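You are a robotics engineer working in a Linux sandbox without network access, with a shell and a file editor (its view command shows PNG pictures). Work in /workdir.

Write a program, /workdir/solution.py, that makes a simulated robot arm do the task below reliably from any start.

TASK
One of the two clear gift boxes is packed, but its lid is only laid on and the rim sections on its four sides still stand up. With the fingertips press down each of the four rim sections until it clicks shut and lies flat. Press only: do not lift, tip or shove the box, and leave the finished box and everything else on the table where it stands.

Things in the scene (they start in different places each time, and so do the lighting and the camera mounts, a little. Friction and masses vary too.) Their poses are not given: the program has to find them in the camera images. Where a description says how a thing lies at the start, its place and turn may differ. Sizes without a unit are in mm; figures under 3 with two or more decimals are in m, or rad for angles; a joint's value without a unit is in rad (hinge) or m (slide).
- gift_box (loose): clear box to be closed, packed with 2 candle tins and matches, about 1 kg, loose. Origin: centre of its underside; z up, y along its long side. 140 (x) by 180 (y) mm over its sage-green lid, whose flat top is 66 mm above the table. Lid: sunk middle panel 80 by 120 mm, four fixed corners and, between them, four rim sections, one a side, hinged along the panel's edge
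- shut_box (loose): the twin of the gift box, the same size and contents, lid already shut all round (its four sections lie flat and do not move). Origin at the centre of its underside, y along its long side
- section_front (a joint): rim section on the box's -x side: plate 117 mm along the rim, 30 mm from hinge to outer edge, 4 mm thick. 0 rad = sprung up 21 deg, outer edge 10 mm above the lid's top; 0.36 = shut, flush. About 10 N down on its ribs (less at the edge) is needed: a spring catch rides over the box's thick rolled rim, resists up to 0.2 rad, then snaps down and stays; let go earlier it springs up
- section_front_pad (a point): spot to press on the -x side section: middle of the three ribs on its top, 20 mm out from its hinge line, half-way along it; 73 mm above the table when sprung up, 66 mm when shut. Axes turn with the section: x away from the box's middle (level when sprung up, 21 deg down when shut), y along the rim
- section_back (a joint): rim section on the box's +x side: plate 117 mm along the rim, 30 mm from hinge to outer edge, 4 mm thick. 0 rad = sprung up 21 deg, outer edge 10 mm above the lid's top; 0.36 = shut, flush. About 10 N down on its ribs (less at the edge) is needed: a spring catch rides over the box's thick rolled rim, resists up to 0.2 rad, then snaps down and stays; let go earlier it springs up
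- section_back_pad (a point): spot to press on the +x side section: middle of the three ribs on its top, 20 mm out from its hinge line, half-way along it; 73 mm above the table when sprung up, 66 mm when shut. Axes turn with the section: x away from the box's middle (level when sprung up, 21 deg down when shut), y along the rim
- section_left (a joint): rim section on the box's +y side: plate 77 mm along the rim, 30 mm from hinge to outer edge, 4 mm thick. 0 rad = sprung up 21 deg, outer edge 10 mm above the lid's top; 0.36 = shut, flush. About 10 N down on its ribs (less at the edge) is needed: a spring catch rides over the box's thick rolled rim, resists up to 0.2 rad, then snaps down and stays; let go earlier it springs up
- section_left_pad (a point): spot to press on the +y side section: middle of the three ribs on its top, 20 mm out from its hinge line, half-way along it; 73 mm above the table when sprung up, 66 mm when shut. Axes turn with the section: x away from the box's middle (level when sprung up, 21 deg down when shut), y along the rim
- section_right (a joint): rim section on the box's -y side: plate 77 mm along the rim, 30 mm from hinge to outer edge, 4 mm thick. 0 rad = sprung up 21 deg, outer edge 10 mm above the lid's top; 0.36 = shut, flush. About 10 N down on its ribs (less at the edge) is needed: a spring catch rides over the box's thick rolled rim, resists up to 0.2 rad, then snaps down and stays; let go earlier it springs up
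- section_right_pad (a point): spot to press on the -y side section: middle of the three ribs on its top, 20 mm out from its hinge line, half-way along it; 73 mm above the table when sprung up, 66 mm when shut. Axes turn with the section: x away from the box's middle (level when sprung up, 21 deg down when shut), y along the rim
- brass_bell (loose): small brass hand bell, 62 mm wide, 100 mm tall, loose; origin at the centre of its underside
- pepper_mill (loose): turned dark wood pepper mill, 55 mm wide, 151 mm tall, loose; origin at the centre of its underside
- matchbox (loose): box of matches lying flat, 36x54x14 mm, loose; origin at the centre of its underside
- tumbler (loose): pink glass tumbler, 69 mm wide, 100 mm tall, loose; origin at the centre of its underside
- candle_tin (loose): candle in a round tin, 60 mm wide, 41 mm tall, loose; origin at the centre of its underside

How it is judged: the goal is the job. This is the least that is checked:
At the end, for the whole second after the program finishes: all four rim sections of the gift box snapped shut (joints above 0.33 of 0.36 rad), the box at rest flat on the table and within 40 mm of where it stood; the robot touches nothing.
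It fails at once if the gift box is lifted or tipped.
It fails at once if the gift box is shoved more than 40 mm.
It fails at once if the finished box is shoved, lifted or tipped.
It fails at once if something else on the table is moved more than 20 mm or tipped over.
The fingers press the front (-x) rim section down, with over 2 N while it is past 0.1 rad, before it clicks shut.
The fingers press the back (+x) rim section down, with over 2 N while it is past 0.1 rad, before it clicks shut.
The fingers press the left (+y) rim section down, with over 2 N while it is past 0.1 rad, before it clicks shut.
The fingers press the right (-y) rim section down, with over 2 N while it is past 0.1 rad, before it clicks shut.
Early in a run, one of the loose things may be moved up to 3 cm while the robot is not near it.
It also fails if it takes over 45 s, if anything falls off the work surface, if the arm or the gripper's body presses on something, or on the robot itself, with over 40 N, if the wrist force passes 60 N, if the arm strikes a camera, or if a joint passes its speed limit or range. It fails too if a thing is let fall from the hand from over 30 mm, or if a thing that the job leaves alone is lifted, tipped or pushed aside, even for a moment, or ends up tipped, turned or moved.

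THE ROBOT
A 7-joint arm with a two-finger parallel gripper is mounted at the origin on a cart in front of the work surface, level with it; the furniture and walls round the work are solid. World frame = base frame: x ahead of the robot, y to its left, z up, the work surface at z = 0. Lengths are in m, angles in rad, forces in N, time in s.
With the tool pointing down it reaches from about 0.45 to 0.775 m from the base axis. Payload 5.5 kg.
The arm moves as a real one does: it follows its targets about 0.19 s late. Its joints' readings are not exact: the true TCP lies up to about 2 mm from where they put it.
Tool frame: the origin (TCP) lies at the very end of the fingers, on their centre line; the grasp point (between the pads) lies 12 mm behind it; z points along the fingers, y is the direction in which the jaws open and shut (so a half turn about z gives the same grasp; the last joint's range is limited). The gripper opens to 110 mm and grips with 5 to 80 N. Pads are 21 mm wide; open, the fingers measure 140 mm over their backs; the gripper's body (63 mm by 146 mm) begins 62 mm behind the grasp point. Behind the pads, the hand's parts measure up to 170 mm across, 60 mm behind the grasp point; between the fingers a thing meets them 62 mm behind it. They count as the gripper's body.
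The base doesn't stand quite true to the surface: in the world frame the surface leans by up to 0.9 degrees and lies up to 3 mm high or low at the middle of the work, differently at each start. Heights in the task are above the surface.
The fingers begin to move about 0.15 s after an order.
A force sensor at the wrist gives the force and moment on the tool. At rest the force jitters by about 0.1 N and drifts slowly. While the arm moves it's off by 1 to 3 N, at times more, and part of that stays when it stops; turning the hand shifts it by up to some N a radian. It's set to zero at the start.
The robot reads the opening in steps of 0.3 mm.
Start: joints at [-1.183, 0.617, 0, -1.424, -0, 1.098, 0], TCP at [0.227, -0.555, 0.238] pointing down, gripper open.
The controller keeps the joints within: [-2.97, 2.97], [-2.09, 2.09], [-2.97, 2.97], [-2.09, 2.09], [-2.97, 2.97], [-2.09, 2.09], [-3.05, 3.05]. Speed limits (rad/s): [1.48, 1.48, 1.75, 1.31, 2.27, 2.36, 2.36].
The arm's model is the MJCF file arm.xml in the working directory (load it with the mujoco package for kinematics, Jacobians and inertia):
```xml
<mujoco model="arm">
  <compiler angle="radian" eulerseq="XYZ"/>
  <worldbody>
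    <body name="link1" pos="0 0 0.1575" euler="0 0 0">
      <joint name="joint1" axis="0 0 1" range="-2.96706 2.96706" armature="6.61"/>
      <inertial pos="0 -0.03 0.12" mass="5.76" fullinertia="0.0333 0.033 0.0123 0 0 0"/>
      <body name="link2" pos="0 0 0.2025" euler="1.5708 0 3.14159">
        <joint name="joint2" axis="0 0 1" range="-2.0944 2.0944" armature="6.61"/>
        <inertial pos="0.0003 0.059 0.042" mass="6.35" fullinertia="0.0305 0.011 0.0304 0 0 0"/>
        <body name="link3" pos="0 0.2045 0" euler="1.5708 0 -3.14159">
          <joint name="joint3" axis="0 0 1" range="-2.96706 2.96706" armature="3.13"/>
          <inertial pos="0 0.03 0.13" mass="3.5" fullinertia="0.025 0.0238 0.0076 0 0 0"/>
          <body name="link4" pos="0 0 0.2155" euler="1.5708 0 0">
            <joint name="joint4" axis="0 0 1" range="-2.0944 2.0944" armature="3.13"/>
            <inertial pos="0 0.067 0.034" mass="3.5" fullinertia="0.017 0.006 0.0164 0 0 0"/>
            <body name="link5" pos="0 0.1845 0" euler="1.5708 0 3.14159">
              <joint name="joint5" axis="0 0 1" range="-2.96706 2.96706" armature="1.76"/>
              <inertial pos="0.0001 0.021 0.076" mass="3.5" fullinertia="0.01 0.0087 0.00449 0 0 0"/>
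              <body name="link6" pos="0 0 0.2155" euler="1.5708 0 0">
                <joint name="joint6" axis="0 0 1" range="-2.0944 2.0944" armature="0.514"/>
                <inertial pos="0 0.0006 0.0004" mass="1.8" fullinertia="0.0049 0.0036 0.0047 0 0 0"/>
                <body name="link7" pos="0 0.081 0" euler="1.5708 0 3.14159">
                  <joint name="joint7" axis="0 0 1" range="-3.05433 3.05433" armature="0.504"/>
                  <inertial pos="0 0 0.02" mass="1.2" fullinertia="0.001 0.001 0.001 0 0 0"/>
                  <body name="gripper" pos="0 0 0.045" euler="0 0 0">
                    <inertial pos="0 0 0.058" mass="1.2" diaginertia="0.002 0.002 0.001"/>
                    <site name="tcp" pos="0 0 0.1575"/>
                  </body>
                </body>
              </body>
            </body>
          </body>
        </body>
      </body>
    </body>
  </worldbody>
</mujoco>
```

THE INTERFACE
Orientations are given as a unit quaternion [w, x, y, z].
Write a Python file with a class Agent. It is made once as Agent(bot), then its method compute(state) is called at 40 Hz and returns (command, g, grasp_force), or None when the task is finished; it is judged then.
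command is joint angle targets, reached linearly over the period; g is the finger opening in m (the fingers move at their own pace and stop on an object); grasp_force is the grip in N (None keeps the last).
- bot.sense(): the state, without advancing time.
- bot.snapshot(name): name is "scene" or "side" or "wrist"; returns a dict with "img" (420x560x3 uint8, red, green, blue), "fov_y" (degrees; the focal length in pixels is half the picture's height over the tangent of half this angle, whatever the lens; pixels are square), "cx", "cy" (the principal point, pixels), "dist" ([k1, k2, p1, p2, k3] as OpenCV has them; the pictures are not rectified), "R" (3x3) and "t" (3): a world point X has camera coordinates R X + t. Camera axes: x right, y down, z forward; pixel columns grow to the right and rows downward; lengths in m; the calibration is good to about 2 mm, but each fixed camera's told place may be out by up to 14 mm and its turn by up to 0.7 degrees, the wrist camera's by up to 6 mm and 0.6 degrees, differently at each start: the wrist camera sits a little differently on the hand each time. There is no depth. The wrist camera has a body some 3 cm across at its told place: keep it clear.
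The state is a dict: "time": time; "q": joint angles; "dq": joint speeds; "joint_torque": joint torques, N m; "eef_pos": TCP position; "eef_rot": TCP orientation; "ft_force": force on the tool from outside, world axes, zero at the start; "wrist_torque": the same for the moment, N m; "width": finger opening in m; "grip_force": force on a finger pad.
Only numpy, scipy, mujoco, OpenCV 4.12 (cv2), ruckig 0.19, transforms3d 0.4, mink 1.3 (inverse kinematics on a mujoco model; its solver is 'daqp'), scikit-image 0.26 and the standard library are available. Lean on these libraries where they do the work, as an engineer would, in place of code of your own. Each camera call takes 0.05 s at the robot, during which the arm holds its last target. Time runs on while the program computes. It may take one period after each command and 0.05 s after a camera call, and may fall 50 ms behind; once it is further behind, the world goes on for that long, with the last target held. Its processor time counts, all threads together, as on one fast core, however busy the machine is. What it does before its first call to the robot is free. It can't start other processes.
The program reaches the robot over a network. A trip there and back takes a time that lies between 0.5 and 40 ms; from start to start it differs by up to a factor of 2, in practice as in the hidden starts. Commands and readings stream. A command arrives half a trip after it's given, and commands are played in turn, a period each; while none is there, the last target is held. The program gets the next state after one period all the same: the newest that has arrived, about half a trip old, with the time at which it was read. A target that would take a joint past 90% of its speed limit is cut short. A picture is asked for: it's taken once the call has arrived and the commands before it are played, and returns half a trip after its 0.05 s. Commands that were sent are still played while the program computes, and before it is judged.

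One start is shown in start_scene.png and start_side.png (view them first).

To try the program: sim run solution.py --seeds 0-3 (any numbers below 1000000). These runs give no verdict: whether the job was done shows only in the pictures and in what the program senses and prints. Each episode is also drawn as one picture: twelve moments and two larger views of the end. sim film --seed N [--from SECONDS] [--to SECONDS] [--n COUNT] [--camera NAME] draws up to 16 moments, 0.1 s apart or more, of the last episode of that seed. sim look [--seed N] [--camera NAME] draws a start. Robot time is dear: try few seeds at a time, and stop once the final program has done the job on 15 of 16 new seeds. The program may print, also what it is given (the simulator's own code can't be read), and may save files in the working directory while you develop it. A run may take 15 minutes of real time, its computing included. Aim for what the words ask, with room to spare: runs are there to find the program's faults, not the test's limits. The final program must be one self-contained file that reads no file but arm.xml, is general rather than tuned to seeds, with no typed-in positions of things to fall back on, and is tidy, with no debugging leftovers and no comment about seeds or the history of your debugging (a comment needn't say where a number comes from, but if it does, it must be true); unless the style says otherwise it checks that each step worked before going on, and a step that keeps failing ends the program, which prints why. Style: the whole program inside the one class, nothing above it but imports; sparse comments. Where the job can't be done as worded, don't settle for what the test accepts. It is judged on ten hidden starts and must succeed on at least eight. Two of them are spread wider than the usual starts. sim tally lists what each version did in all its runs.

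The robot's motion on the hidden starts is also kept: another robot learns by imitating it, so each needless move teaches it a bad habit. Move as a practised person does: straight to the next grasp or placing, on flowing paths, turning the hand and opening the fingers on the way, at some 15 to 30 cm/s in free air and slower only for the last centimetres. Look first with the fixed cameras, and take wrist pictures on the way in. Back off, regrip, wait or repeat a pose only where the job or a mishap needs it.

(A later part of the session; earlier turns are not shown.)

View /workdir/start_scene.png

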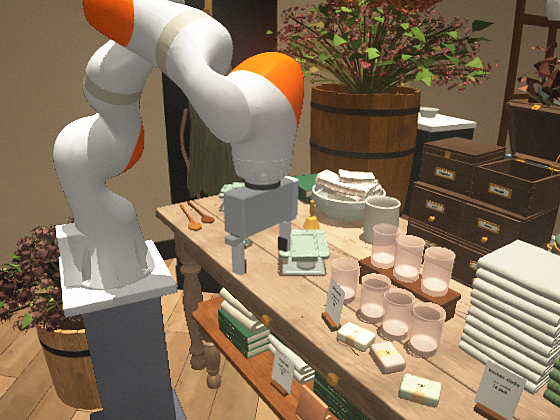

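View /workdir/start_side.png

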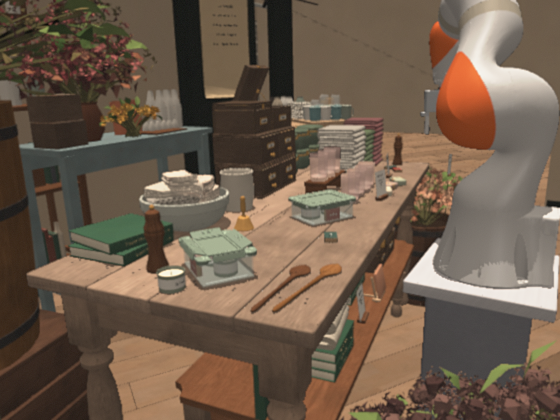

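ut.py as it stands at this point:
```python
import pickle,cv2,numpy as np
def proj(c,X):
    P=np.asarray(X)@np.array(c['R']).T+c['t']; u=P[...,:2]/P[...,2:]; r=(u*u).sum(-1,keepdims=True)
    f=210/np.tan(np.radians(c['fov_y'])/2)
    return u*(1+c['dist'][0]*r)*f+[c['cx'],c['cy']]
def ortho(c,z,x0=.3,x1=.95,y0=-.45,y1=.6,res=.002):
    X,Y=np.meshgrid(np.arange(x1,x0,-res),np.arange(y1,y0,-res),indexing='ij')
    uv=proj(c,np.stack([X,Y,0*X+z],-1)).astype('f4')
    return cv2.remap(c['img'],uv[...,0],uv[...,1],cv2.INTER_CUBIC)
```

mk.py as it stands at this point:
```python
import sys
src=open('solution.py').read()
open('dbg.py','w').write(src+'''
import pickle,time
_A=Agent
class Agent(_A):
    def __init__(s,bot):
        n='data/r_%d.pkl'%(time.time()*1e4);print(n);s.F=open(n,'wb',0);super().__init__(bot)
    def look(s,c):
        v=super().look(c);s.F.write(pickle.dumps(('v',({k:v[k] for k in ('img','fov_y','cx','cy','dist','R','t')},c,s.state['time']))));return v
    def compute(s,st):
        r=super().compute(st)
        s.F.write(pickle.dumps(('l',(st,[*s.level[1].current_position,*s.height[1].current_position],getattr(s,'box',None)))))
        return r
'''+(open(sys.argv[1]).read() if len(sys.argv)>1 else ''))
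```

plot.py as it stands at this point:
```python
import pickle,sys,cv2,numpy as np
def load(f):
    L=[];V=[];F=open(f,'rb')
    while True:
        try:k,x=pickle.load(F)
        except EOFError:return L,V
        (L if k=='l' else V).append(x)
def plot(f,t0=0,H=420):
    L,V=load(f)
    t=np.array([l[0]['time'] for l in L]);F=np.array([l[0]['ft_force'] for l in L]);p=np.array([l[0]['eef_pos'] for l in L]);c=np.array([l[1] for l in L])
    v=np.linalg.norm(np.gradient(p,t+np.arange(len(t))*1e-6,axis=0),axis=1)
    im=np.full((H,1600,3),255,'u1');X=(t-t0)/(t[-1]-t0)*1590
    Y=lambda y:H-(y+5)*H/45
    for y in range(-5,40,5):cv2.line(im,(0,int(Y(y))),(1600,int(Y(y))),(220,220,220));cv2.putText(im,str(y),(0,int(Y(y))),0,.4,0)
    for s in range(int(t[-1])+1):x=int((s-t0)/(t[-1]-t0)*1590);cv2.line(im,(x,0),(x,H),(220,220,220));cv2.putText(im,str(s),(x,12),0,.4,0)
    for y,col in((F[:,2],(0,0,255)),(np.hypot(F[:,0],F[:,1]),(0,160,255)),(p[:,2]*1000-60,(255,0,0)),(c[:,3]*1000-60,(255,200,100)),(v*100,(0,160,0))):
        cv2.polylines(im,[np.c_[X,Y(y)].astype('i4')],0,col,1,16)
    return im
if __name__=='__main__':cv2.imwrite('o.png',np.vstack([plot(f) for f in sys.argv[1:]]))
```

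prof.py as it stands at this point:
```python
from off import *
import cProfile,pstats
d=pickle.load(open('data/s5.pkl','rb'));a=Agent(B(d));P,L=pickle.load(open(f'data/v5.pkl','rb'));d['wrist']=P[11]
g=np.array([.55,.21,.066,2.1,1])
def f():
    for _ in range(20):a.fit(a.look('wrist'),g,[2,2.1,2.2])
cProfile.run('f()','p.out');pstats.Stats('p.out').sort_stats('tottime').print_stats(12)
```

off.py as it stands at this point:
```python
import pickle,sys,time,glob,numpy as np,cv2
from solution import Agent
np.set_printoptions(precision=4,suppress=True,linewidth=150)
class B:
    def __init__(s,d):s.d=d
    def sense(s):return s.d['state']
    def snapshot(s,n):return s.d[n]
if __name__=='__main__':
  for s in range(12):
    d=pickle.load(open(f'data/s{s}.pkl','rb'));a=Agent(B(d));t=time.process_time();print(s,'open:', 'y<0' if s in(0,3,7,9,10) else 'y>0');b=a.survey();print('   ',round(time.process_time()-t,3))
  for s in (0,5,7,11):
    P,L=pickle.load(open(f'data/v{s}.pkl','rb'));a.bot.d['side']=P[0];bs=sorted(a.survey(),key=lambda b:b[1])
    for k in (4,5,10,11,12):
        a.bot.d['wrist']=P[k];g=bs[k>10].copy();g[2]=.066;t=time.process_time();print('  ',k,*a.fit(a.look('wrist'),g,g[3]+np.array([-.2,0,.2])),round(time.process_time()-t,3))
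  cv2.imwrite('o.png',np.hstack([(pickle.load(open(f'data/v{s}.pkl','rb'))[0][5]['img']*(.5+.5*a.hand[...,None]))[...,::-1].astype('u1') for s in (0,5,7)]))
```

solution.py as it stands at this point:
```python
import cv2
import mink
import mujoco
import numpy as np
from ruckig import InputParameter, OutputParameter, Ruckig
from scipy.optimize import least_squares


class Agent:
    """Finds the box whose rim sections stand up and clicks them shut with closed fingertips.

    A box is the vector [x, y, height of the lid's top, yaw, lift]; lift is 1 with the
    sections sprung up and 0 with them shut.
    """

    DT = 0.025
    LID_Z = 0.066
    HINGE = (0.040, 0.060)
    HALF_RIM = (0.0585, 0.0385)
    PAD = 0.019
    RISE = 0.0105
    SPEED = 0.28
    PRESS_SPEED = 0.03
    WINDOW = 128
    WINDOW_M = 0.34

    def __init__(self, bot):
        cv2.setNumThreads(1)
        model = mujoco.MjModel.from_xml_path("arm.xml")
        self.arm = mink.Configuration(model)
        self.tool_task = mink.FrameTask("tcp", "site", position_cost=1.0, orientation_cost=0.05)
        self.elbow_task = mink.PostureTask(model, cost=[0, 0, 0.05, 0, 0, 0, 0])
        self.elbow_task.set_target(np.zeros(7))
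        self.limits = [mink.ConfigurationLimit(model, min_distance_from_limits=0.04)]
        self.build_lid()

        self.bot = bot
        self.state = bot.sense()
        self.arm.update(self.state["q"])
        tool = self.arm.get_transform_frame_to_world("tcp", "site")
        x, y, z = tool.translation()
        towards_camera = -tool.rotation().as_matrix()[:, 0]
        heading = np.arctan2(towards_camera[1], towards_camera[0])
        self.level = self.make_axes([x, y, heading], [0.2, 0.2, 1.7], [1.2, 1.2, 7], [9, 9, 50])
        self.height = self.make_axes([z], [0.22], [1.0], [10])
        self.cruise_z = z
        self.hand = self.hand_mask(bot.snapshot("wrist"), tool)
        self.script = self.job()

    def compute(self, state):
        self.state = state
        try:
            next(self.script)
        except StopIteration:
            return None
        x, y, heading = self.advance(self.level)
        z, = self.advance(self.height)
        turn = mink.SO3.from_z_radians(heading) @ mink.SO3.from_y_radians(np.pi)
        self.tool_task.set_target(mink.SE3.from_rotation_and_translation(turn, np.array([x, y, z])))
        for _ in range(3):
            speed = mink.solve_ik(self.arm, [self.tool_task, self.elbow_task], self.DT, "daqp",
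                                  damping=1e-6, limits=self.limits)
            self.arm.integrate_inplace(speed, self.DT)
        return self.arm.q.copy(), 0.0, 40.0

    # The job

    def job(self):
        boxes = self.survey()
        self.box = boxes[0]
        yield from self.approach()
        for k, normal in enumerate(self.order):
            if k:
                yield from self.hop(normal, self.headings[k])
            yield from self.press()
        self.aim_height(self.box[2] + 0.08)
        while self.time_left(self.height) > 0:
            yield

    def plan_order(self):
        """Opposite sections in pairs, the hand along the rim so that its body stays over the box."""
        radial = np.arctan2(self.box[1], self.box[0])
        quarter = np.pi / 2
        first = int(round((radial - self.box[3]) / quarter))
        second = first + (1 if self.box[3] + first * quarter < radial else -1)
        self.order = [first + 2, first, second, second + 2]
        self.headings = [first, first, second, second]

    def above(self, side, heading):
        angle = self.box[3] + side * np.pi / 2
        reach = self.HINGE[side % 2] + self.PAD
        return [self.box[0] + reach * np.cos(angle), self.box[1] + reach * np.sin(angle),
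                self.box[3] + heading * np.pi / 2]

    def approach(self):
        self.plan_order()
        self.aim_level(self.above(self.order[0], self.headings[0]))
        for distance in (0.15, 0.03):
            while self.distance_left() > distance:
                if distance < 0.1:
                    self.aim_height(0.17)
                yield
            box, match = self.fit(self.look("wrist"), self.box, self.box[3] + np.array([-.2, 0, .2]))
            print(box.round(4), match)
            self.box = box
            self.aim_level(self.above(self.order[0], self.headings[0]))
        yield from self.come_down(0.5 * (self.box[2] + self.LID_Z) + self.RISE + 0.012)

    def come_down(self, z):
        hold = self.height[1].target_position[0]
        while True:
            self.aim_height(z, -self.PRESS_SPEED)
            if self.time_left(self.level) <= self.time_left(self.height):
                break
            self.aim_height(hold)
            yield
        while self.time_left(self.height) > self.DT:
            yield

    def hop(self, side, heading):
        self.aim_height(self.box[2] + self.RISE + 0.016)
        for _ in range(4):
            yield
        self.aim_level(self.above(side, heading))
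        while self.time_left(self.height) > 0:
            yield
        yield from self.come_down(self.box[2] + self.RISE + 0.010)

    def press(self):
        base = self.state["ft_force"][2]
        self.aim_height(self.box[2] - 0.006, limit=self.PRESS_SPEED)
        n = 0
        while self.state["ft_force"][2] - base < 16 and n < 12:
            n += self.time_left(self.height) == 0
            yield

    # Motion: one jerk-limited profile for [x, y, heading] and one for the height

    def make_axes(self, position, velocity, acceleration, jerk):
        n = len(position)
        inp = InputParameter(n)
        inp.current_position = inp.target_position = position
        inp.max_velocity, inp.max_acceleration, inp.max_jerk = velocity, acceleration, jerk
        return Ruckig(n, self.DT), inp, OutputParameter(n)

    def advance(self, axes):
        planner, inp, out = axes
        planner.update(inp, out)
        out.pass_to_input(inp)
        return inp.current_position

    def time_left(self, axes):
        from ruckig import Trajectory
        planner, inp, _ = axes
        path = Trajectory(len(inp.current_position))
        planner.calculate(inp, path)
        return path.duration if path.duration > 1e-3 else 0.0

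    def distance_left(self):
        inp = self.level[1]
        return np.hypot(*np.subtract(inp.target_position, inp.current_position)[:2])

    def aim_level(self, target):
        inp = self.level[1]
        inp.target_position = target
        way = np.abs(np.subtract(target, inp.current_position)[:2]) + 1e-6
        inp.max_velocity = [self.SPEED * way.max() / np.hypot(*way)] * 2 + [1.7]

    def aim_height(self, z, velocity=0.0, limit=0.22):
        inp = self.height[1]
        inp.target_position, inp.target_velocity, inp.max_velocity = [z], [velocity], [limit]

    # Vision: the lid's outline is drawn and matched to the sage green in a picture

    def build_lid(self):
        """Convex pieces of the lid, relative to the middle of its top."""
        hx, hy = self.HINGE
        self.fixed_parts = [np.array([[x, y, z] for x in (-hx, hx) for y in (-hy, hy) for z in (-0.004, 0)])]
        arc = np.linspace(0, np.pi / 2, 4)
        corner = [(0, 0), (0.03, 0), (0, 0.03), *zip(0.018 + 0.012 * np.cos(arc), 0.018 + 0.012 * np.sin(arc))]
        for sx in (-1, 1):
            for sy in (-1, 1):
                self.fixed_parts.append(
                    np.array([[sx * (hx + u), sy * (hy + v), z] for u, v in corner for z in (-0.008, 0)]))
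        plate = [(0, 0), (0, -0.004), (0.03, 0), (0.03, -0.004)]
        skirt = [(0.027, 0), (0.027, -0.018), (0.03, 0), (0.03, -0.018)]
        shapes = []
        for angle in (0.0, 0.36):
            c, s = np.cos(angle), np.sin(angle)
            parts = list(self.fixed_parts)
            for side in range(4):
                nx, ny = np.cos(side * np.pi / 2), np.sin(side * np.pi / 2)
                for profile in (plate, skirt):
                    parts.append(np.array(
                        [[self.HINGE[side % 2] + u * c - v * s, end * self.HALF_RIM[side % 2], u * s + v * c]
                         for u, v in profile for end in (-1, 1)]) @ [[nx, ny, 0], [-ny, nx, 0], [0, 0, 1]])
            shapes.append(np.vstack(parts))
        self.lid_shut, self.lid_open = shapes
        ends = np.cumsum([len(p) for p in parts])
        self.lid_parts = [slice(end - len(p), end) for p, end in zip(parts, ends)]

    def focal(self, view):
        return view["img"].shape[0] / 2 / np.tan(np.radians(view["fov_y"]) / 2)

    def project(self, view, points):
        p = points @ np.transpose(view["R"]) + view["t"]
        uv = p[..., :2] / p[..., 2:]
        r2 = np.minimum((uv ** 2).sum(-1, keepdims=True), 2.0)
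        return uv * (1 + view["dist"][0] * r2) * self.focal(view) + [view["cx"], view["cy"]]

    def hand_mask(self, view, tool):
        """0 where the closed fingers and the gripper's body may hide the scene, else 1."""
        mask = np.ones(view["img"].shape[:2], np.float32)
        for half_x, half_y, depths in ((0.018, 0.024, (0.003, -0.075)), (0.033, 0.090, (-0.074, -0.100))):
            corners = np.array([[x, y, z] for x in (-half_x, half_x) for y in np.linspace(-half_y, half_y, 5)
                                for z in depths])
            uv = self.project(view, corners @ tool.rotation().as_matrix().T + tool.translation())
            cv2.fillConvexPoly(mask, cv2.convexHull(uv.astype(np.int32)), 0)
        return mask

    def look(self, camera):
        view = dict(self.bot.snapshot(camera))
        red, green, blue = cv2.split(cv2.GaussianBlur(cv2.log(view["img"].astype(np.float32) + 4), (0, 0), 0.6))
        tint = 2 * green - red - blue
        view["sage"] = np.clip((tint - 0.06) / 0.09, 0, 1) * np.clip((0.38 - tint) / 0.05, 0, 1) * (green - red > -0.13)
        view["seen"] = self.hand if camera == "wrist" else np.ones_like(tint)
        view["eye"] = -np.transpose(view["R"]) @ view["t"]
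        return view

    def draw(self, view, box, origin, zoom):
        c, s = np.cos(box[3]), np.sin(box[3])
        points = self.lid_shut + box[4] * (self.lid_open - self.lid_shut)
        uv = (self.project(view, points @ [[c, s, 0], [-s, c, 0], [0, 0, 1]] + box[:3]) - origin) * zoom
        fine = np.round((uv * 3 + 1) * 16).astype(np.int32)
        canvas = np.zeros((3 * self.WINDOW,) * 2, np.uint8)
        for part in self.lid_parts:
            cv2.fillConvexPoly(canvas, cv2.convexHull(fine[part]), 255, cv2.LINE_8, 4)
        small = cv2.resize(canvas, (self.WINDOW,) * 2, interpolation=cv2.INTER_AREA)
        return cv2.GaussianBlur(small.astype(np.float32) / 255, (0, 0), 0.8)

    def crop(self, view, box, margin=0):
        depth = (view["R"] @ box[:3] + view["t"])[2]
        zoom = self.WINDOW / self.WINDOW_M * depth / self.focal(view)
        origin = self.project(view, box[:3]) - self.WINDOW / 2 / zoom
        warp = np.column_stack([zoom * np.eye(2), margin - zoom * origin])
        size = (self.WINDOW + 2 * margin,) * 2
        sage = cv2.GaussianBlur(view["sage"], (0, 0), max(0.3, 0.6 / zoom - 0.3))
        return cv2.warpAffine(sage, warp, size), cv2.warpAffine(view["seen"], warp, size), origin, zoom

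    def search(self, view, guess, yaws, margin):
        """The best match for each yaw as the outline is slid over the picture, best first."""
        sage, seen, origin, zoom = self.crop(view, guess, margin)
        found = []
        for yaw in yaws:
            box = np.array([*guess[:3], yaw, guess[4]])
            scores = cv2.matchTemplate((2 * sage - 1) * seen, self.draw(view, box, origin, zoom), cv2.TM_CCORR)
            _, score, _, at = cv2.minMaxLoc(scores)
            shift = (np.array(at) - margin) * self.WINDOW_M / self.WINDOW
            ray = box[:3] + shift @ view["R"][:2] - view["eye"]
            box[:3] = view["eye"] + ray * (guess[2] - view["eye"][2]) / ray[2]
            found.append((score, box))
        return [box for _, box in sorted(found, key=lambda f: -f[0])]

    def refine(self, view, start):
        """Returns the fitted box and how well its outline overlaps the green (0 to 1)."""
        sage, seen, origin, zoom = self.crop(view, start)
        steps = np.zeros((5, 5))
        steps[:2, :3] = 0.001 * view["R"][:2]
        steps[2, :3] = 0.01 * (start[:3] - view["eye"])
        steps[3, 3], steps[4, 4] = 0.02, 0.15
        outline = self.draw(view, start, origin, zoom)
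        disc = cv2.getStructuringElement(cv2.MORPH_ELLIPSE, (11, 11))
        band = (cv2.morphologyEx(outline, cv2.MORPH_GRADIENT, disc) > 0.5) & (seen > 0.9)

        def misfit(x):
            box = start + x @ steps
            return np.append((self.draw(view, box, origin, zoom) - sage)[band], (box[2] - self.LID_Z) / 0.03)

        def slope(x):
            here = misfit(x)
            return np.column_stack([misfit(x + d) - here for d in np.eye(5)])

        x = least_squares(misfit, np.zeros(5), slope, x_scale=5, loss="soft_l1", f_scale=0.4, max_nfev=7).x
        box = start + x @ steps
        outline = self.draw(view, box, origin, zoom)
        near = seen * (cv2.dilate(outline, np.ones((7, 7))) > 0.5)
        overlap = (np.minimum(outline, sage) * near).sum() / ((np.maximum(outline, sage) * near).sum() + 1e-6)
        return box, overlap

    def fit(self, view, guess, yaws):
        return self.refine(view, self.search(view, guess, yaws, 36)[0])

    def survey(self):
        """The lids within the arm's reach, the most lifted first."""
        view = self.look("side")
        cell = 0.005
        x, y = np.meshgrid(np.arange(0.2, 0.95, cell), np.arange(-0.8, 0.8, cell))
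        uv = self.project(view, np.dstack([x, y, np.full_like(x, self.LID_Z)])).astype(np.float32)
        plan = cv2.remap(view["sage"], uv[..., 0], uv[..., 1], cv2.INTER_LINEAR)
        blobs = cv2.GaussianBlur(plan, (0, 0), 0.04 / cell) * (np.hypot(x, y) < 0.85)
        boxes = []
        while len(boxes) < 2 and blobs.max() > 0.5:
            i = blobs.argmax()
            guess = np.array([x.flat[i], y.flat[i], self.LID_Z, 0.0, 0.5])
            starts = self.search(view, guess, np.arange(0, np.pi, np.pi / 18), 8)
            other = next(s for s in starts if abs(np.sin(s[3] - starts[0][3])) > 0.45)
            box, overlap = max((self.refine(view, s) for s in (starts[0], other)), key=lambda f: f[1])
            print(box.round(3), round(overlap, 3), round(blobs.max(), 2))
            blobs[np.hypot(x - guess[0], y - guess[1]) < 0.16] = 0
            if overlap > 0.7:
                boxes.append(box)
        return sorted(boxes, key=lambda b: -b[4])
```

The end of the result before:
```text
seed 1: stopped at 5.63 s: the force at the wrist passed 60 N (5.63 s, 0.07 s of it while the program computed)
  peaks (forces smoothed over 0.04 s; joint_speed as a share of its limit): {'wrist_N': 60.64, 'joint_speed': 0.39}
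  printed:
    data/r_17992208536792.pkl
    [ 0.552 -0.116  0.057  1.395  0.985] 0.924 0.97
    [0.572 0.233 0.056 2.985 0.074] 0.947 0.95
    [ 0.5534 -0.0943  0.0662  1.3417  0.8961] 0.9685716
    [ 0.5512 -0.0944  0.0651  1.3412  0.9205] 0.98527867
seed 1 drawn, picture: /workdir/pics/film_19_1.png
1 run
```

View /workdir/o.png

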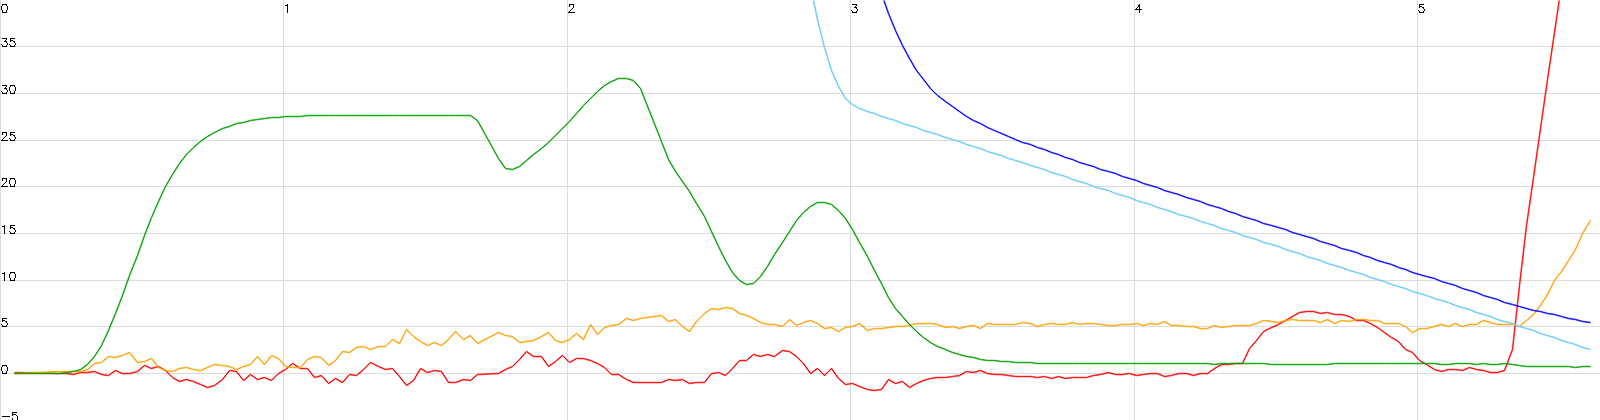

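```bash
cd /workdir; python - <<'E'
from ut import *
T=[]
for n,roi in (('scene',(280,560,100,340)),('side',(120,400,80,320))):
    c=pickle.load(open('data/s5.pkl','rb'))[n];im=cv2.resize(c['img'][...,::-1],None,fx=3,fy=3,interpolation=2)
    for x in (.7,.8,.9):
        for y in np.arange(-.5,.41,.1):
            a,b=((proj(c,np.array([[x,y,0],[x,y,.18]]))+.5)*3).astype(int)
            col={.7:(0,255,0),.8:(0,255,255),.9:(255,0,255)}[x]
            cv2.circle(im,tuple(map(int,a)),3,col,-1)
            if x==.8:cv2.line(im,tuple(map(int,a)),tuple(map(int,b)),col,1);cv2.putText(im,'%.1f'%y,tuple(map(int,a)),0,.5,col)
    T.append(im[roi[2]*3:roi[3]*3,roi[0]*3:roi[1]*3])
cv2.imwrite('o.png',np.hstack(T))
E
```

View /workdir/o.png

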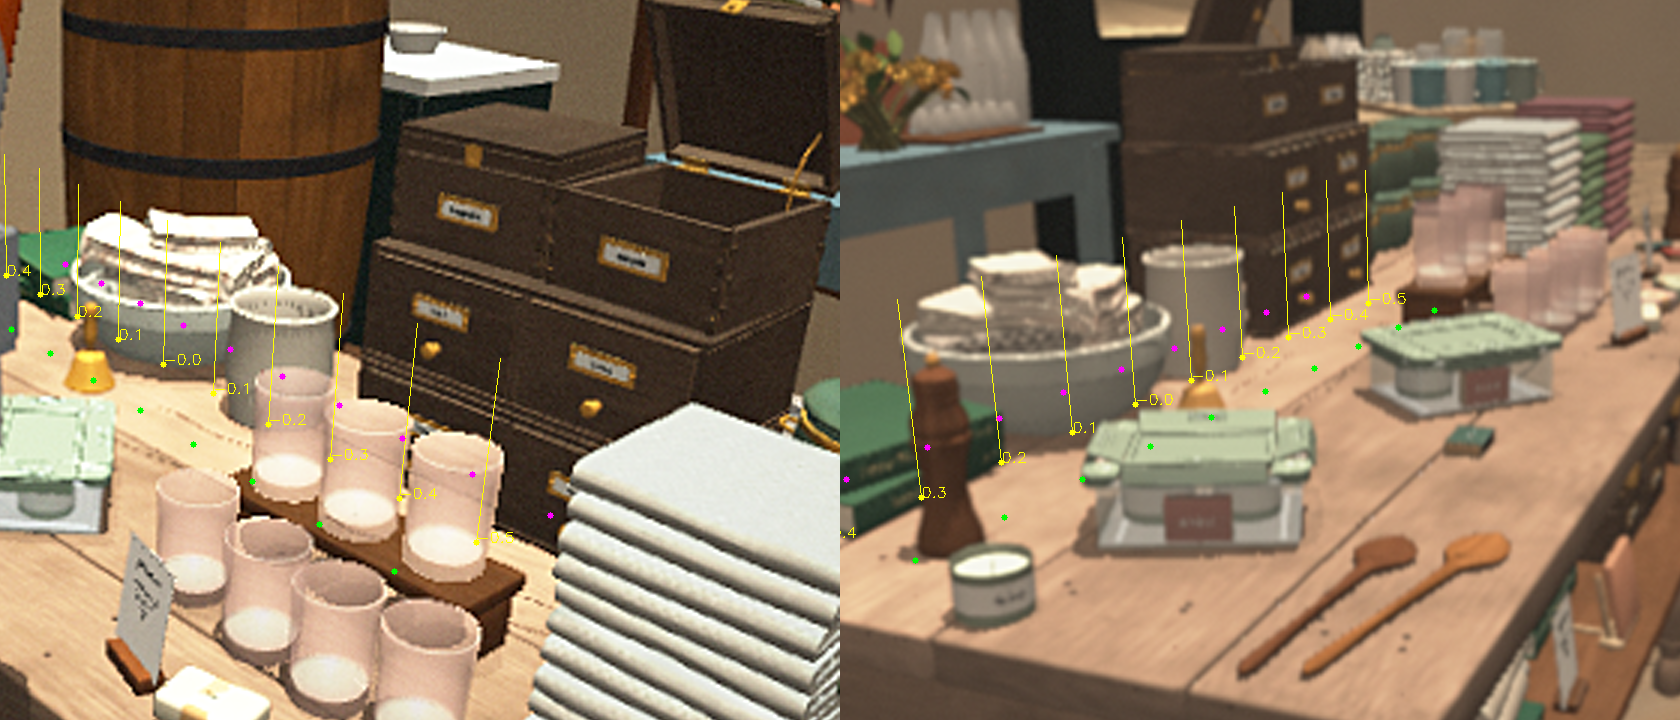

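```bash
cd /workdir; cat > solution.py <<'E'
import cv2
import mink
import mujoco
import numpy as np
from ruckig import InputParameter, OutputParameter, Ruckig, Trajectory
from scipy.optimize import least_squares


class Agent:
    """Finds the box whose rim sections stand up and clicks them shut with closed fingertips.

    A box is the vector [x, y, height of the lid's top, yaw, lift]; lift is 1 with the
    sections sprung up and 0 with them shut. Sides and hand headings are counted in quarter
    turns from the box's x axis; the heading points from the fingers to the wrist camera.
    """

    DT = 0.025
    LID_Z = 0.066
    HINGE = (0.040, 0.060)
    HALF_RIM = (0.0585, 0.0385)
    PAD = 0.019
    RISE = 0.0105
    TRAVEL_SPEED = 0.28
    TURN_SPEED = 1.7
    LIFT_SPEED = 0.22
    PRESS_SPEED = 0.02
    CREEP_SPEED = 0.006
    TOUCH_FORCE = 3.0
    SOLID_FORCE = 20.0
    TRIES = 3
    WINDOW = 128
    WINDOW_M = 0.34

    class Stop(Exception):
        pass

    def __init__(self, bot):
        cv2.setNumThreads(1)
        model = mujoco.MjModel.from_xml_path("arm.xml")
        self.arm = mink.Configuration(model)
        self.tool_task = mink.FrameTask("tcp", "site", position_cost=1.0, orientation_cost=0.02)
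        self.elbow_task = mink.PostureTask(model, cost=[0, 0, 0.05, 0, 0, 0, 0])
        self.elbow_task.set_target(np.zeros(7))
        self.limits = [mink.ConfigurationLimit(model, min_distance_from_limits=0.04)]
        self.build_lid()

        self.bot = bot
        self.state = bot.sense()
        self.arm.update(self.state["q"])
        tool = self.arm.get_transform_frame_to_world("tcp", "site")
        x, y, self.cruise_z = tool.translation()
        to_camera = -tool.rotation().as_matrix()[:, 0]
        self.level = self.make_axes([x, y, np.arctan2(to_camera[1], to_camera[0])], [1.2, 1.2, 8], [9, 9, 60])
        self.height = self.make_axes([self.cruise_z], [1.0], [12])
        self.hand = self.hand_mask(bot.snapshot("wrist"), tool)
        self.script = self.job()

    def compute(self, state):
        self.state = state
        try:
            next(self.script)
        except StopIteration:
            return None
        x, y, heading = self.advance(self.level)
        z, = self.advance(self.height)
        turn = mink.SO3.from_z_radians(heading) @ mink.SO3.from_y_radians(np.pi)
        self.tool_task.set_target(mink.SE3.from_rotation_and_translation(turn, np.array([x, y, z])))
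        for _ in range(3):
            speed = mink.solve_ik(self.arm, [self.tool_task, self.elbow_task], self.DT, "daqp",
                                  damping=1e-6, limits=self.limits)
            self.arm.integrate_inplace(speed, self.DT)
        return self.arm.q.copy(), 0.0, 20.0

    # The job

    def job(self):
        try:
            stops = yield from self.reach_open_box()
            yield from self.shut(stops[0], doubt=0.008)
            for stop in stops[1:]:
                yield from self.hop(stop)
                yield from self.shut(stop, doubt=0.004)
            print("all four rim sections are shut")
        except self.Stop as why:
            print("stopped:", why)
        self.aim_height(max(self.commanded_z(), self.LID_Z + 0.07))
        while self.time_left(self.height) or self.time_left(self.level):
            yield

    def reach_open_box(self):
        """Flies towards the first section, taking wrist pictures on the way; returns the stops."""
        for camera in ("side", "scene"):
            for box in self.survey(self.look(camera)):
                if box[4] < 0.3:
                    continue
                self.box = np.array([*box[:2], self.LID_Z, *box[3:]])
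                stops = self.plan_stops()
                lifts = [box[4]]
                for distance in (0.17, 0.05):
                    self.aim_level(stops[0])
                    while self.distance_left() > distance:
                        self.sink(self.LID_Z + 0.03, self.cruise_z)
                        yield
                    found = self.locate(turns=[0.0])
                    if found:
                        lifts.append(self.box[4])
                if not found:
                    yield from self.look_again(stops[0])
                    lifts.append(self.box[4])
                if np.mean(lifts) > 0.5:
                    return stops
                yield from self.rise(self.cruise_z, self.cruise_z - 0.02)
        raise self.Stop("no box with raised rim sections was found")

    def plan_stops(self):
        """(side, heading) pairs: the hand lies along the rim, so its body stays over the box."""
        outward = (np.arctan2(self.box[1], self.box[0]) - self.box[3]) / (np.pi / 2)
        first = round(outward)
        second = first + (1 if first < outward else -1)
        return [(first + 2, first), (first, first), (second, second), (second + 2, second)]

    def look_again(self, stop):
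        yield from self.rise(self.cruise_z, self.LID_Z + 0.03)
        for _ in range(self.TRIES):
            self.aim_level((stop[1] + 2, stop[1]))
            while self.time_left(self.height) or self.time_left(self.level):
                yield
            for _ in range(8):
                yield
            if self.locate(turns=np.arange(-4, 5) * np.pi / 9):
                return
        raise self.Stop("the wrist camera cannot find the lid")

    def hop(self, stop):
        over = self.box[2] + self.RISE
        yield from self.rise(over + 0.02, self.commanded_z() + 0.002)
        self.aim_level(stop)
        yield from self.rise(over + 0.02, over + 0.01)

    def shut(self, stop, doubt):
        """Presses one section until it is shut; doubt is the allowance for the lid's height."""
        for attempt in range(self.TRIES):
            if attempt:
                yield from self.look_again(stop)
                doubt = 0.008
            self.aim_level(stop)
            slow_z = self.box[2] + self.RISE + doubt
            wait_z = self.height[1].target_position[0] if doubt < 0.005 else self.cruise_z
            while self.commanded_z() > slow_z + self.PRESS_SPEED * self.DT:
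                self.sink(slow_z, wait_z)
                yield
            felt = yield from self.press()
            # A raised section always yields: one that is solid twice in the right place lies flat.
            if felt == "click" or (attempt and felt == earlier == "solid"):
                return
            earlier = felt
            print(f"no click on side {stop[0] % 4}: felt {felt}")
        raise self.Stop("a rim section would not click shut")

    def press(self):
        """Pushes down until the catch gives way; returns "click", "solid" or "nothing".

        The arm is stiff and lags, so it runs only to a floor above the flat lid and creeps from there.
        """
        floor = self.box[2] + 0.003
        trail, touch_z, peak = [], None, 0.0
        while True:
            z, force = self.state["eef_pos"][2], self.state["ft_force"][2]
            if touch_z is None:
                # The sensor's offset wanders, so zero is what it read a few millimetres higher.
                trail.append((z, force))
                zero = np.median([f for h, f in trail if 0.0015 < h - z < 0.006] or [trail[0][1]])
                if force - zero > self.TOUCH_FORCE and z < self.box[2] + self.RISE + 0.008:
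                    touch_z, floor = z, z - 0.006
                elif z < self.box[2] - 0.005:
                    return "nothing"
            else:
                peak = max(peak, force - zero)
                if force - zero > self.SOLID_FORCE:
                    return "click" if touch_z - z > 0.005 else "solid"
                if force - zero < 0.4 * peak:
                    if peak > self.TOUCH_FORCE + 1 and touch_z - z > 0.002:
                        break
                    touch_z, peak = None, 0.0
                elif touch_z - z > 0.014:
                    return "nothing"
            if self.commanded_z() < floor + 0.0003:
                floor -= self.CREEP_SPEED * self.DT
            self.aim_height(floor, limit=self.PRESS_SPEED)
            yield

        # Follow through a little, so that the catch is well over the rim.
        self.box[2] = z - 0.004
        self.aim_height(z - 0.0022, limit=self.PRESS_SPEED)
        for _ in range(16):
            if z - self.state["eef_pos"][2] > 0.001 or self.state["ft_force"][2] - zero > peak:
                break
            yield
        return "click"

    # Motion: one jerk-limited profile for [x, y, heading] and one for the height

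    def make_axes(self, position, acceleration, jerk):
        n = len(position)
        inp = InputParameter(n)
        inp.current_position = inp.target_position = position
        inp.max_velocity, inp.max_acceleration, inp.max_jerk = [self.LIFT_SPEED] * n, acceleration, jerk
        return Ruckig(n, self.DT), inp, OutputParameter(n)

    def advance(self, axes):
        planner, inp, out = axes
        planner.update(inp, out)
        out.pass_to_input(inp)
        return inp.current_position

    def time_left(self, axes):
        planner, inp, _ = axes
        path = Trajectory(len(inp.current_position))
        planner.calculate(inp, path)
        return path.duration if path.duration > 1e-3 else 0.0

    def distance_left(self):
        inp = self.level[1]
        return np.hypot(*np.subtract(inp.target_position, inp.current_position)[:2])

    def commanded_z(self):
        return self.height[1].current_position[0]

    def aim_level(self, stop):
        side, heading = self.box[3] + np.array(stop) * np.pi / 2
        pad = self.box[:2] + (self.HINGE[stop[0] % 2] + self.PAD) * np.array([np.cos(side), np.sin(side)])
        inp = self.level[1]
        way = np.abs(pad - inp.current_position[:2]) + 1e-6
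        inp.target_position = [*pad, heading]
        inp.max_velocity = [self.TRAVEL_SPEED * way.max() / np.hypot(*way)] * 2 + [self.TURN_SPEED]

    def aim_height(self, z, velocity=0.0, limit=LIFT_SPEED):
        inp = self.height[1]
        inp.target_position, inp.target_velocity, inp.max_velocity = [z], [velocity], [limit]

    def rise(self, z, until):
        self.aim_height(z)
        while self.commanded_z() < until:
            yield

    def sink(self, z, wait_z):
        """Heads for z at pressing speed, but not so early as to arrive before the level move ends."""
        self.aim_height(z, -self.PRESS_SPEED)
        if self.time_left(self.level) > self.time_left(self.height) + 2 * self.DT:
            self.aim_height(wait_z)

    # Vision: the lid's outline is drawn and matched to the sage green in a picture

    def build_lid(self):
        """Convex pieces of the lid, shut and open, relative to the middle of its top."""
        hx, hy = self.HINGE
        fixed = [np.array([[x, y, z] for x in (-hx, hx) for y in (-hy, hy) for z in (-0.004, 0)])]
        arc = np.linspace(0, np.pi / 2, 4)
        corner = [(0, 0), (0.03, 0), (0, 0.03), *zip(0.018 + 0.012 * np.cos(arc), 0.018 + 0.012 * np.sin(arc))]
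        fixed += [np.array([[sx * (hx + u), sy * (hy + v), z] for u, v in corner for z in (-0.008, 0)])
                  for sx in (-1, 1) for sy in (-1, 1)]
        plate = [(0, 0), (0, -0.004), (0.03, 0), (0.03, -0.004)]
        skirt = [(0.027, 0), (0.027, -0.018), (0.03, 0), (0.03, -0.018)]
        shapes = []
        for angle in (0.0, 0.36):
            c, s = np.cos(angle), np.sin(angle)
            parts = list(fixed)
            for side in range(4):
                for profile in (plate, skirt):
                    points = [[self.HINGE[side % 2] + u * c - v * s, end * self.HALF_RIM[side % 2], u * s + v * c]
                              for u, v in profile for end in (-1, 1)]
                    parts.append(self.turned(np.array(points), side * np.pi / 2))
            shapes.append(np.vstack(parts))
        self.lid_shut, self.lid_open = shapes
        ends = np.cumsum([len(p) for p in parts])
        self.lid_parts = [slice(end - len(p), end) for p, end in zip(parts, ends)]

    def turned(self, points, yaw):
        c, s = np.cos(yaw), np.sin(yaw)
        return points @ [[c, s, 0], [-s, c, 0], [0, 0, 1]]

    def focal(self, view):
        return view["img"].shape[0] / 2 / np.tan(np.radians(view["fov_y"]) / 2)

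    def project(self, view, points):
        p = points @ view["R"].T + view["t"]
        uv = p[..., :2] / p[..., 2:]
        r2 = np.minimum((uv ** 2).sum(-1, keepdims=True), 2.0)
        return uv * (1 + view["dist"][0] * r2) * self.focal(view) + [view["cx"], view["cy"]]

    def hand_mask(self, view, tool):
        """0 where the closed fingers and the gripper's body hide the scene, else 1."""
        mask = np.ones(view["img"].shape[:2], np.float32)
        for half_x, half_y, depths in ((0.018, 0.024, (0.003, -0.075)), (0.033, 0.090, (-0.074, -0.100))):
            corners = np.array([[x, y, z] for x in (-half_x, half_x) for y in (-half_y, half_y) for z in depths])
            uv = self.project(view, corners @ tool.rotation().as_matrix().T + tool.translation())
            cv2.fillConvexPoly(mask, cv2.convexHull(uv.astype(np.int32)), 0)
        return mask

    def look(self, camera):
        view = dict(self.bot.snapshot(camera))
        red, green, blue = cv2.split(cv2.GaussianBlur(cv2.log(view["img"].astype(np.float32) + 4), (0, 0), 0.6))
        tint = 2 * green - red - blue
        sage = np.clip((tint - 0.06) / 0.09, 0, 1) * np.clip((0.38 - tint) / 0.05, 0, 1)
        view["sage"] = sage * (green - red > -0.13)
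        view["seen"] = self.hand if camera == "wrist" else np.ones_like(tint)
        view["eye"] = -view["R"].T @ view["t"]
        return view

    def draw(self, view, box, origin, zoom):
        points = self.turned(self.lid_shut + box[4] * (self.lid_open - self.lid_shut), box[3]) + box[:3]
        uv = (self.project(view, points) - origin) * zoom
        fine = np.round((uv * 3 + 1) * 16).astype(np.int32)
        canvas = np.zeros((3 * self.WINDOW,) * 2, np.uint8)
        for part in self.lid_parts:
            cv2.fillConvexPoly(canvas, cv2.convexHull(fine[part]), 255, cv2.LINE_8, 4)
        small = cv2.resize(canvas, (self.WINDOW,) * 2, interpolation=cv2.INTER_AREA)
        return cv2.GaussianBlur(small.astype(np.float32) / 255, (0, 0), 0.8)

    def crop(self, view, box, margin=0):
        depth = (view["R"] @ box[:3] + view["t"])[2]
        zoom = self.WINDOW / self.WINDOW_M * depth / self.focal(view)
        origin = self.project(view, box[:3]) - self.WINDOW / 2 / zoom
        warp = np.column_stack([zoom * np.eye(2), margin - zoom * origin])
        size = (self.WINDOW + 2 * margin,) * 2
        sage = cv2.GaussianBlur(view["sage"], (0, 0), max(0.3, 0.6 / zoom - 0.3))
        return cv2.warpAffine(sage, warp, size), cv2.warpAffine(view["seen"], warp, size), origin, zoom

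    def search(self, view, guess, yaws, margin):
        """The best place for each yaw as the outline is slid over the picture, best first."""
        sage, seen, origin, zoom = self.crop(view, guess, margin)
        votes = cv2.pyrDown((2 * sage - 1) * seen)
        found = []
        for yaw in yaws:
            box = np.array([*guess[:3], yaw, guess[4]])
            scores = cv2.matchTemplate(votes, cv2.pyrDown(self.draw(view, box, origin, zoom)), cv2.TM_CCORR)
            _, score, _, at = cv2.minMaxLoc(scores)
            shift = (2 * np.array(at) - margin) * self.WINDOW_M / self.WINDOW
            ray = box[:3] + shift @ view["R"][:2] - view["eye"]
            box[:3] = view["eye"] + ray * (guess[2] - view["eye"][2]) / ray[2]
            found.append((score, box))
        return [box for _, box in sorted(found, key=lambda f: -f[0])]

    def refine(self, view, start):
        """Returns the fitted box and how well its outline overlaps the green (0 to 1)."""
        sage, seen, origin, zoom = self.crop(view, start)
        outline = self.draw(view, start, origin, zoom)
        if (outline * seen).sum() <= 0.5 * outline.sum():
            return start, 0.0
        band = (cv2.morphologyEx(outline, cv2.MORPH_GRADIENT, np.ones((11, 11))) > 0.5) & (seen > 0.9)
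        steps = np.diag([0, 0, 0, 0.02, 0.15])
        steps[:2, :3] = 0.001 * view["R"][:2]
        steps[2, :3] = 0.01 * (start[:3] - view["eye"])

        def misfit(x):
            box = start + x @ steps
            return np.append((self.draw(view, box, origin, zoom) - sage)[band], (box[2] - self.LID_Z) / 0.015)

        def slope(x):
            here = misfit(x)
            return np.column_stack([misfit(x + d) - here for d in np.eye(5)])

        x = least_squares(misfit, np.zeros(5), slope, x_scale=5, loss="soft_l1", f_scale=0.4, max_nfev=7).x
        box = start + x @ steps
        outline = self.draw(view, box, origin, zoom)
        near = seen * (cv2.dilate(outline, np.ones((7, 7))) > 0.5)
        return box, (np.minimum(outline, sage) * near).sum() / ((np.maximum(outline, sage) * near).sum() + 1e-6)

    def survey(self, view):
        """The lids that a fixed camera sees within the arm's reach, the most lifted first."""
        cell = 0.005
        x, y = np.meshgrid(np.arange(0.2, 0.9, cell), np.arange(-0.8, 0.8, cell))
        uv = self.project(view, np.dstack([x, y, np.full_like(x, self.LID_Z)])).astype(np.float32)
        plan = cv2.remap(view["sage"], uv[..., 0], uv[..., 1], cv2.INTER_LINEAR)
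        blobs = cv2.GaussianBlur(plan, (0, 0), 0.04 / cell) * (np.hypot(x, y) < 0.85)
        boxes = []
        while len(boxes) < 2 and blobs.max() > 0.5:
            i = blobs.argmax()
            guess = np.array([x.flat[i], y.flat[i], self.LID_Z, 0.0, 0.5])
            blobs[np.hypot(x - guess[0], y - guess[1]) < 0.16] = 0
            starts = self.search(view, guess, np.arange(18) * np.pi / 18, 12)
            rival = next(s for s in starts if abs(np.sin(s[3] - starts[0][3])) > 0.45)
            box, overlap = max((self.refine(view, s) for s in (starts[0], rival)), key=lambda f: f[1])
            if overlap > 0.7:
                boxes.append(box)
        return sorted(boxes, key=lambda b: -b[4])

    def locate(self, turns):
        """Updates the box from a wrist picture; returns whether the lid was recognised."""
        view = self.look("wrist")
        box, overlap = self.refine(view, self.search(view, self.box, self.box[3] + np.array(turns), 40)[0])
        if overlap < 0.9 or abs(box[2] - self.LID_Z) > 0.02:
            return False
        # The picture gives the height only through scale, so the known height weighs equally.
        box[2] = (box[2] + self.LID_Z) / 2
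        self.box = box
        return True
E
cat > off.py <<'E'
import pickle,sys,time,glob,numpy as np,cv2
from solution import Agent
np.set_printoptions(precision=3,suppress=True,linewidth=150)
class B:
    def __init__(s,d):s.d=d
    def sense(s):return s.d['state']
    def snapshot(s,n):return s.d[n]
if __name__=='__main__':
  for s in range(12):
    d=pickle.load(open(f'data/s{s}.pkl','rb'));a=Agent(B(d));t=time.process_time();print(s,'open:', 'y<0' if s in(0,3,7,9,10) else 'y>0',*a.survey(a.look('side')),round(time.process_time()-t,3),'| scene',*a.survey(a.look('scene')))
E
OMP_NUM_THREADS=1 python off.py
cat > x2.txt <<'E'
    def refine(s,v,b):
        r=super().refine(v,b);s.ov=r;return r
    def survey(s,v):
        r=super().survey(v);print('survey',*[b.round(3) for b in r]);return r
    def locate(s,turns):
        r=super().locate(turns);print('wrist t=%.2f'%s.state['time'],s.ov[0].round(4),'%.3f'%s.ov[1],r);return r
    def press(s):
        z0=s.box[2];g=super().press();F=[]
        while True:
            F.append(s.state['ft_force'][2])
            try:next(g)
            except StopIteration as e:
                print('press t=%.2f'%s.state['time'],e.value,'lid %.1f -> %.1f'%(z0*1e3,s.box[2]*1e3),'peak %.1f'%(max(F)-np.median(F[:8])),'ticks',len(F));return e.value
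            yield
    def job(s):
        yield from super().job()
        for _ in range(12):yield
        for c in('side','scene','wrist'):v=s.look(c)
        print('final side',*[b.round(3) for b in _A.survey(s,s.look('side'))])
E
python mk.py x2.txt; sim run dbg.py --seeds 0-1; python plot.py $(ls data/r_* | tail -2)
```

View /workdir/o.png

```text
0 open: y<0 [ 0.552 -0.116  0.057  1.402  1.019] [0.573 0.232 0.056 2.983 0.066] 0.442 | scene [ 0.646 -0.014  0.007  2.669  0.98 ] [ 0.796 -0.016  0.066  0.003  0.517]
1 open: y>0 [0.564 0.126 0.046 2.402 0.827] [ 0.599 -0.215  0.031  0.194 -0.06 ] 0.441 | scene [0.346 0.042 0.223 2.044 2.464] [ 0.576 -0.19   0.079  0.159  0.411]
2 open: y>0 [0.618 0.222 0.061 2.099 0.914] [ 0.573 -0.178  0.048  2.423  0.015] 0.45 | scene [ 0.557 -0.163  0.064  2.624  0.18 ]
3 open: y<0 [ 0.534 -0.248  0.075  1.787  1.041] [0.513 0.16  0.071 2.428 0.017] 0.278 | scene [ 0.526 -0.254  0.059  1.905  1.152]
4 open: y>0 [0.581 0.122 0.051 0.65  0.751] [ 0.563 -0.251  0.042  2.719  0.053] 0.445 | scene [0.366 0.244 0.163 2.82  1.324] [0.363 0.214 0.162 2.952 1.267]
5 open: y>0 [0.553 0.212 0.06  2.107 0.899] [ 0.539 -0.248  0.045  2.53   0.093] 0.371 | scene [ 0.518 -0.226  0.062  2.287  0.54 ]
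6 open: y>0 [0.565 0.288 0.07  1.901 0.971] [ 0.63  -0.223  0.066  2.555  0.027] 0.476 | scene [0.375 0.263 0.156 2.803 1.648] [ 0.615 -0.186  0.077  2.562  0.148]
7 open: y<0 [ 0.465 -0.205  0.057  2.818  1.041] [0.592 0.239 0.068 0.101 0.104] 0.5 | scene [0.409 0.241 0.174 0.74  2.565] [0.328 0.008 0.224 1.863 2.491]
8 open: y>0 [ 0.513  0.269  0.07  -0.061  0.909] [ 0.552 -0.22   0.07   2.516  0.132] 0.442 | scene [0.343 0.06  0.2   0.499 2.855] [ 0.333 -0.005  0.202  0.594  2.13 ]
9 open: y<0 [ 0.509 -0.278  0.034  1.247  0.821] [0.636 0.15  0.031 0.391 0.014] 0.516 | scene [ 0.484 -0.254  0.072  1.226  1.059]
10 open: y<0 [ 0.47  -0.246  0.046  0.884  1.061] [0.554 0.241 0.051 2.515 0.047] 0.479 | scene [0.334 0.04  0.213 2.079 2.151] [ 0.323 -0.024  0.239  1.888  1.792]
11 open: y>0 [0.509 0.115 0.068 0.407 0.866] [ 0.528 -0.213  0.063  2.086  0.189] 0.31 | scene [ 0.476 -0.213  0.059  2.11   0.184]
seed 0: ran (14.37 s, 0.25 s of it while the program computed)
  peaks (forces smoothed over 0.04 s; joint_speed as a share of its limit): {'wrist_N': 7.82, 'joint_speed': 0.67}
  printed:
    data/r_17992210520844.pkl
    survey [0.564 0.126 0.046 2.402 0.827] [ 0.599 -0.215  0.031  0.194 -0.06 ]
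    wrist t=2.25 [0.5578 0.1367 0.066  2.4018 0.8266] 0.000 False
    wrist t=2.83 [0.5548 0.1333 0.066  2.4018 0.8266] 0.000 False
    wrist t=4.25 [0.556  0.1291 0.0682 2.3953 0.9846] 0.983 True
    press t=6.28 click lid 68.2 -> 69.5 peak 8.4 ticks 42
    press t=8.05 click lid 69.5 -> 69.9 peak 7.3 ticks 34
    press t=10.28 click lid 69.9 -> 69.6 peak 7.2 ticks 36
    press t=11.90 click lid 69.6 -> 70.2 peak 8.0 ticks 33
    all four rim sections are shut
    final side [0.58  0.107 0.037 2.413 0.012] [ 0.594 -0.207  0.034  0.19  -0.071]
seed 1: ran (11.88 s, 0.14 s of it while the program computed)
  peaks (forces smoothed over 0.04 s; joint_speed as a share of its limit): {'wrist_N': 8.9, 'joint_speed': 0.69}
  printed:
    data/r_17992210521626.pkl
    survey [ 0.554 -0.119  0.057  1.4    0.956] [0.574 0.231 0.055 2.984 0.09 ]
    wrist t=1.62 [ 0.5557 -0.0976  0.066   1.4005  0.9559] 0.000 False
    wrist t=2.10 [ 0.5518 -0.0947  0.0662  1.3425  0.9225] 0.987 True
    press t=3.62 click lid 66.2 -> 66.8 peak 6.9 ticks 44
    press t=5.58 click lid 66.8 -> 65.2 peak 7.2 ticks 39
    press t=7.70 click lid 65.2 -> 65.7 peak 8.9 ticks 32
    press t=9.40 click lid 65.7 -> 66.0 peak 7.5 ticks 34
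    all four rim sections are shut
    final side [ 0.559 -0.126  0.054  1.365  0.091] [0.572 0.233 0.056 2.979 0.051]
seed 0 drawn, picture: /workdir/pics/film_21_0.png
seed 1 drawn, picture: /workdir/pics/film_21_1.png
2 run
```

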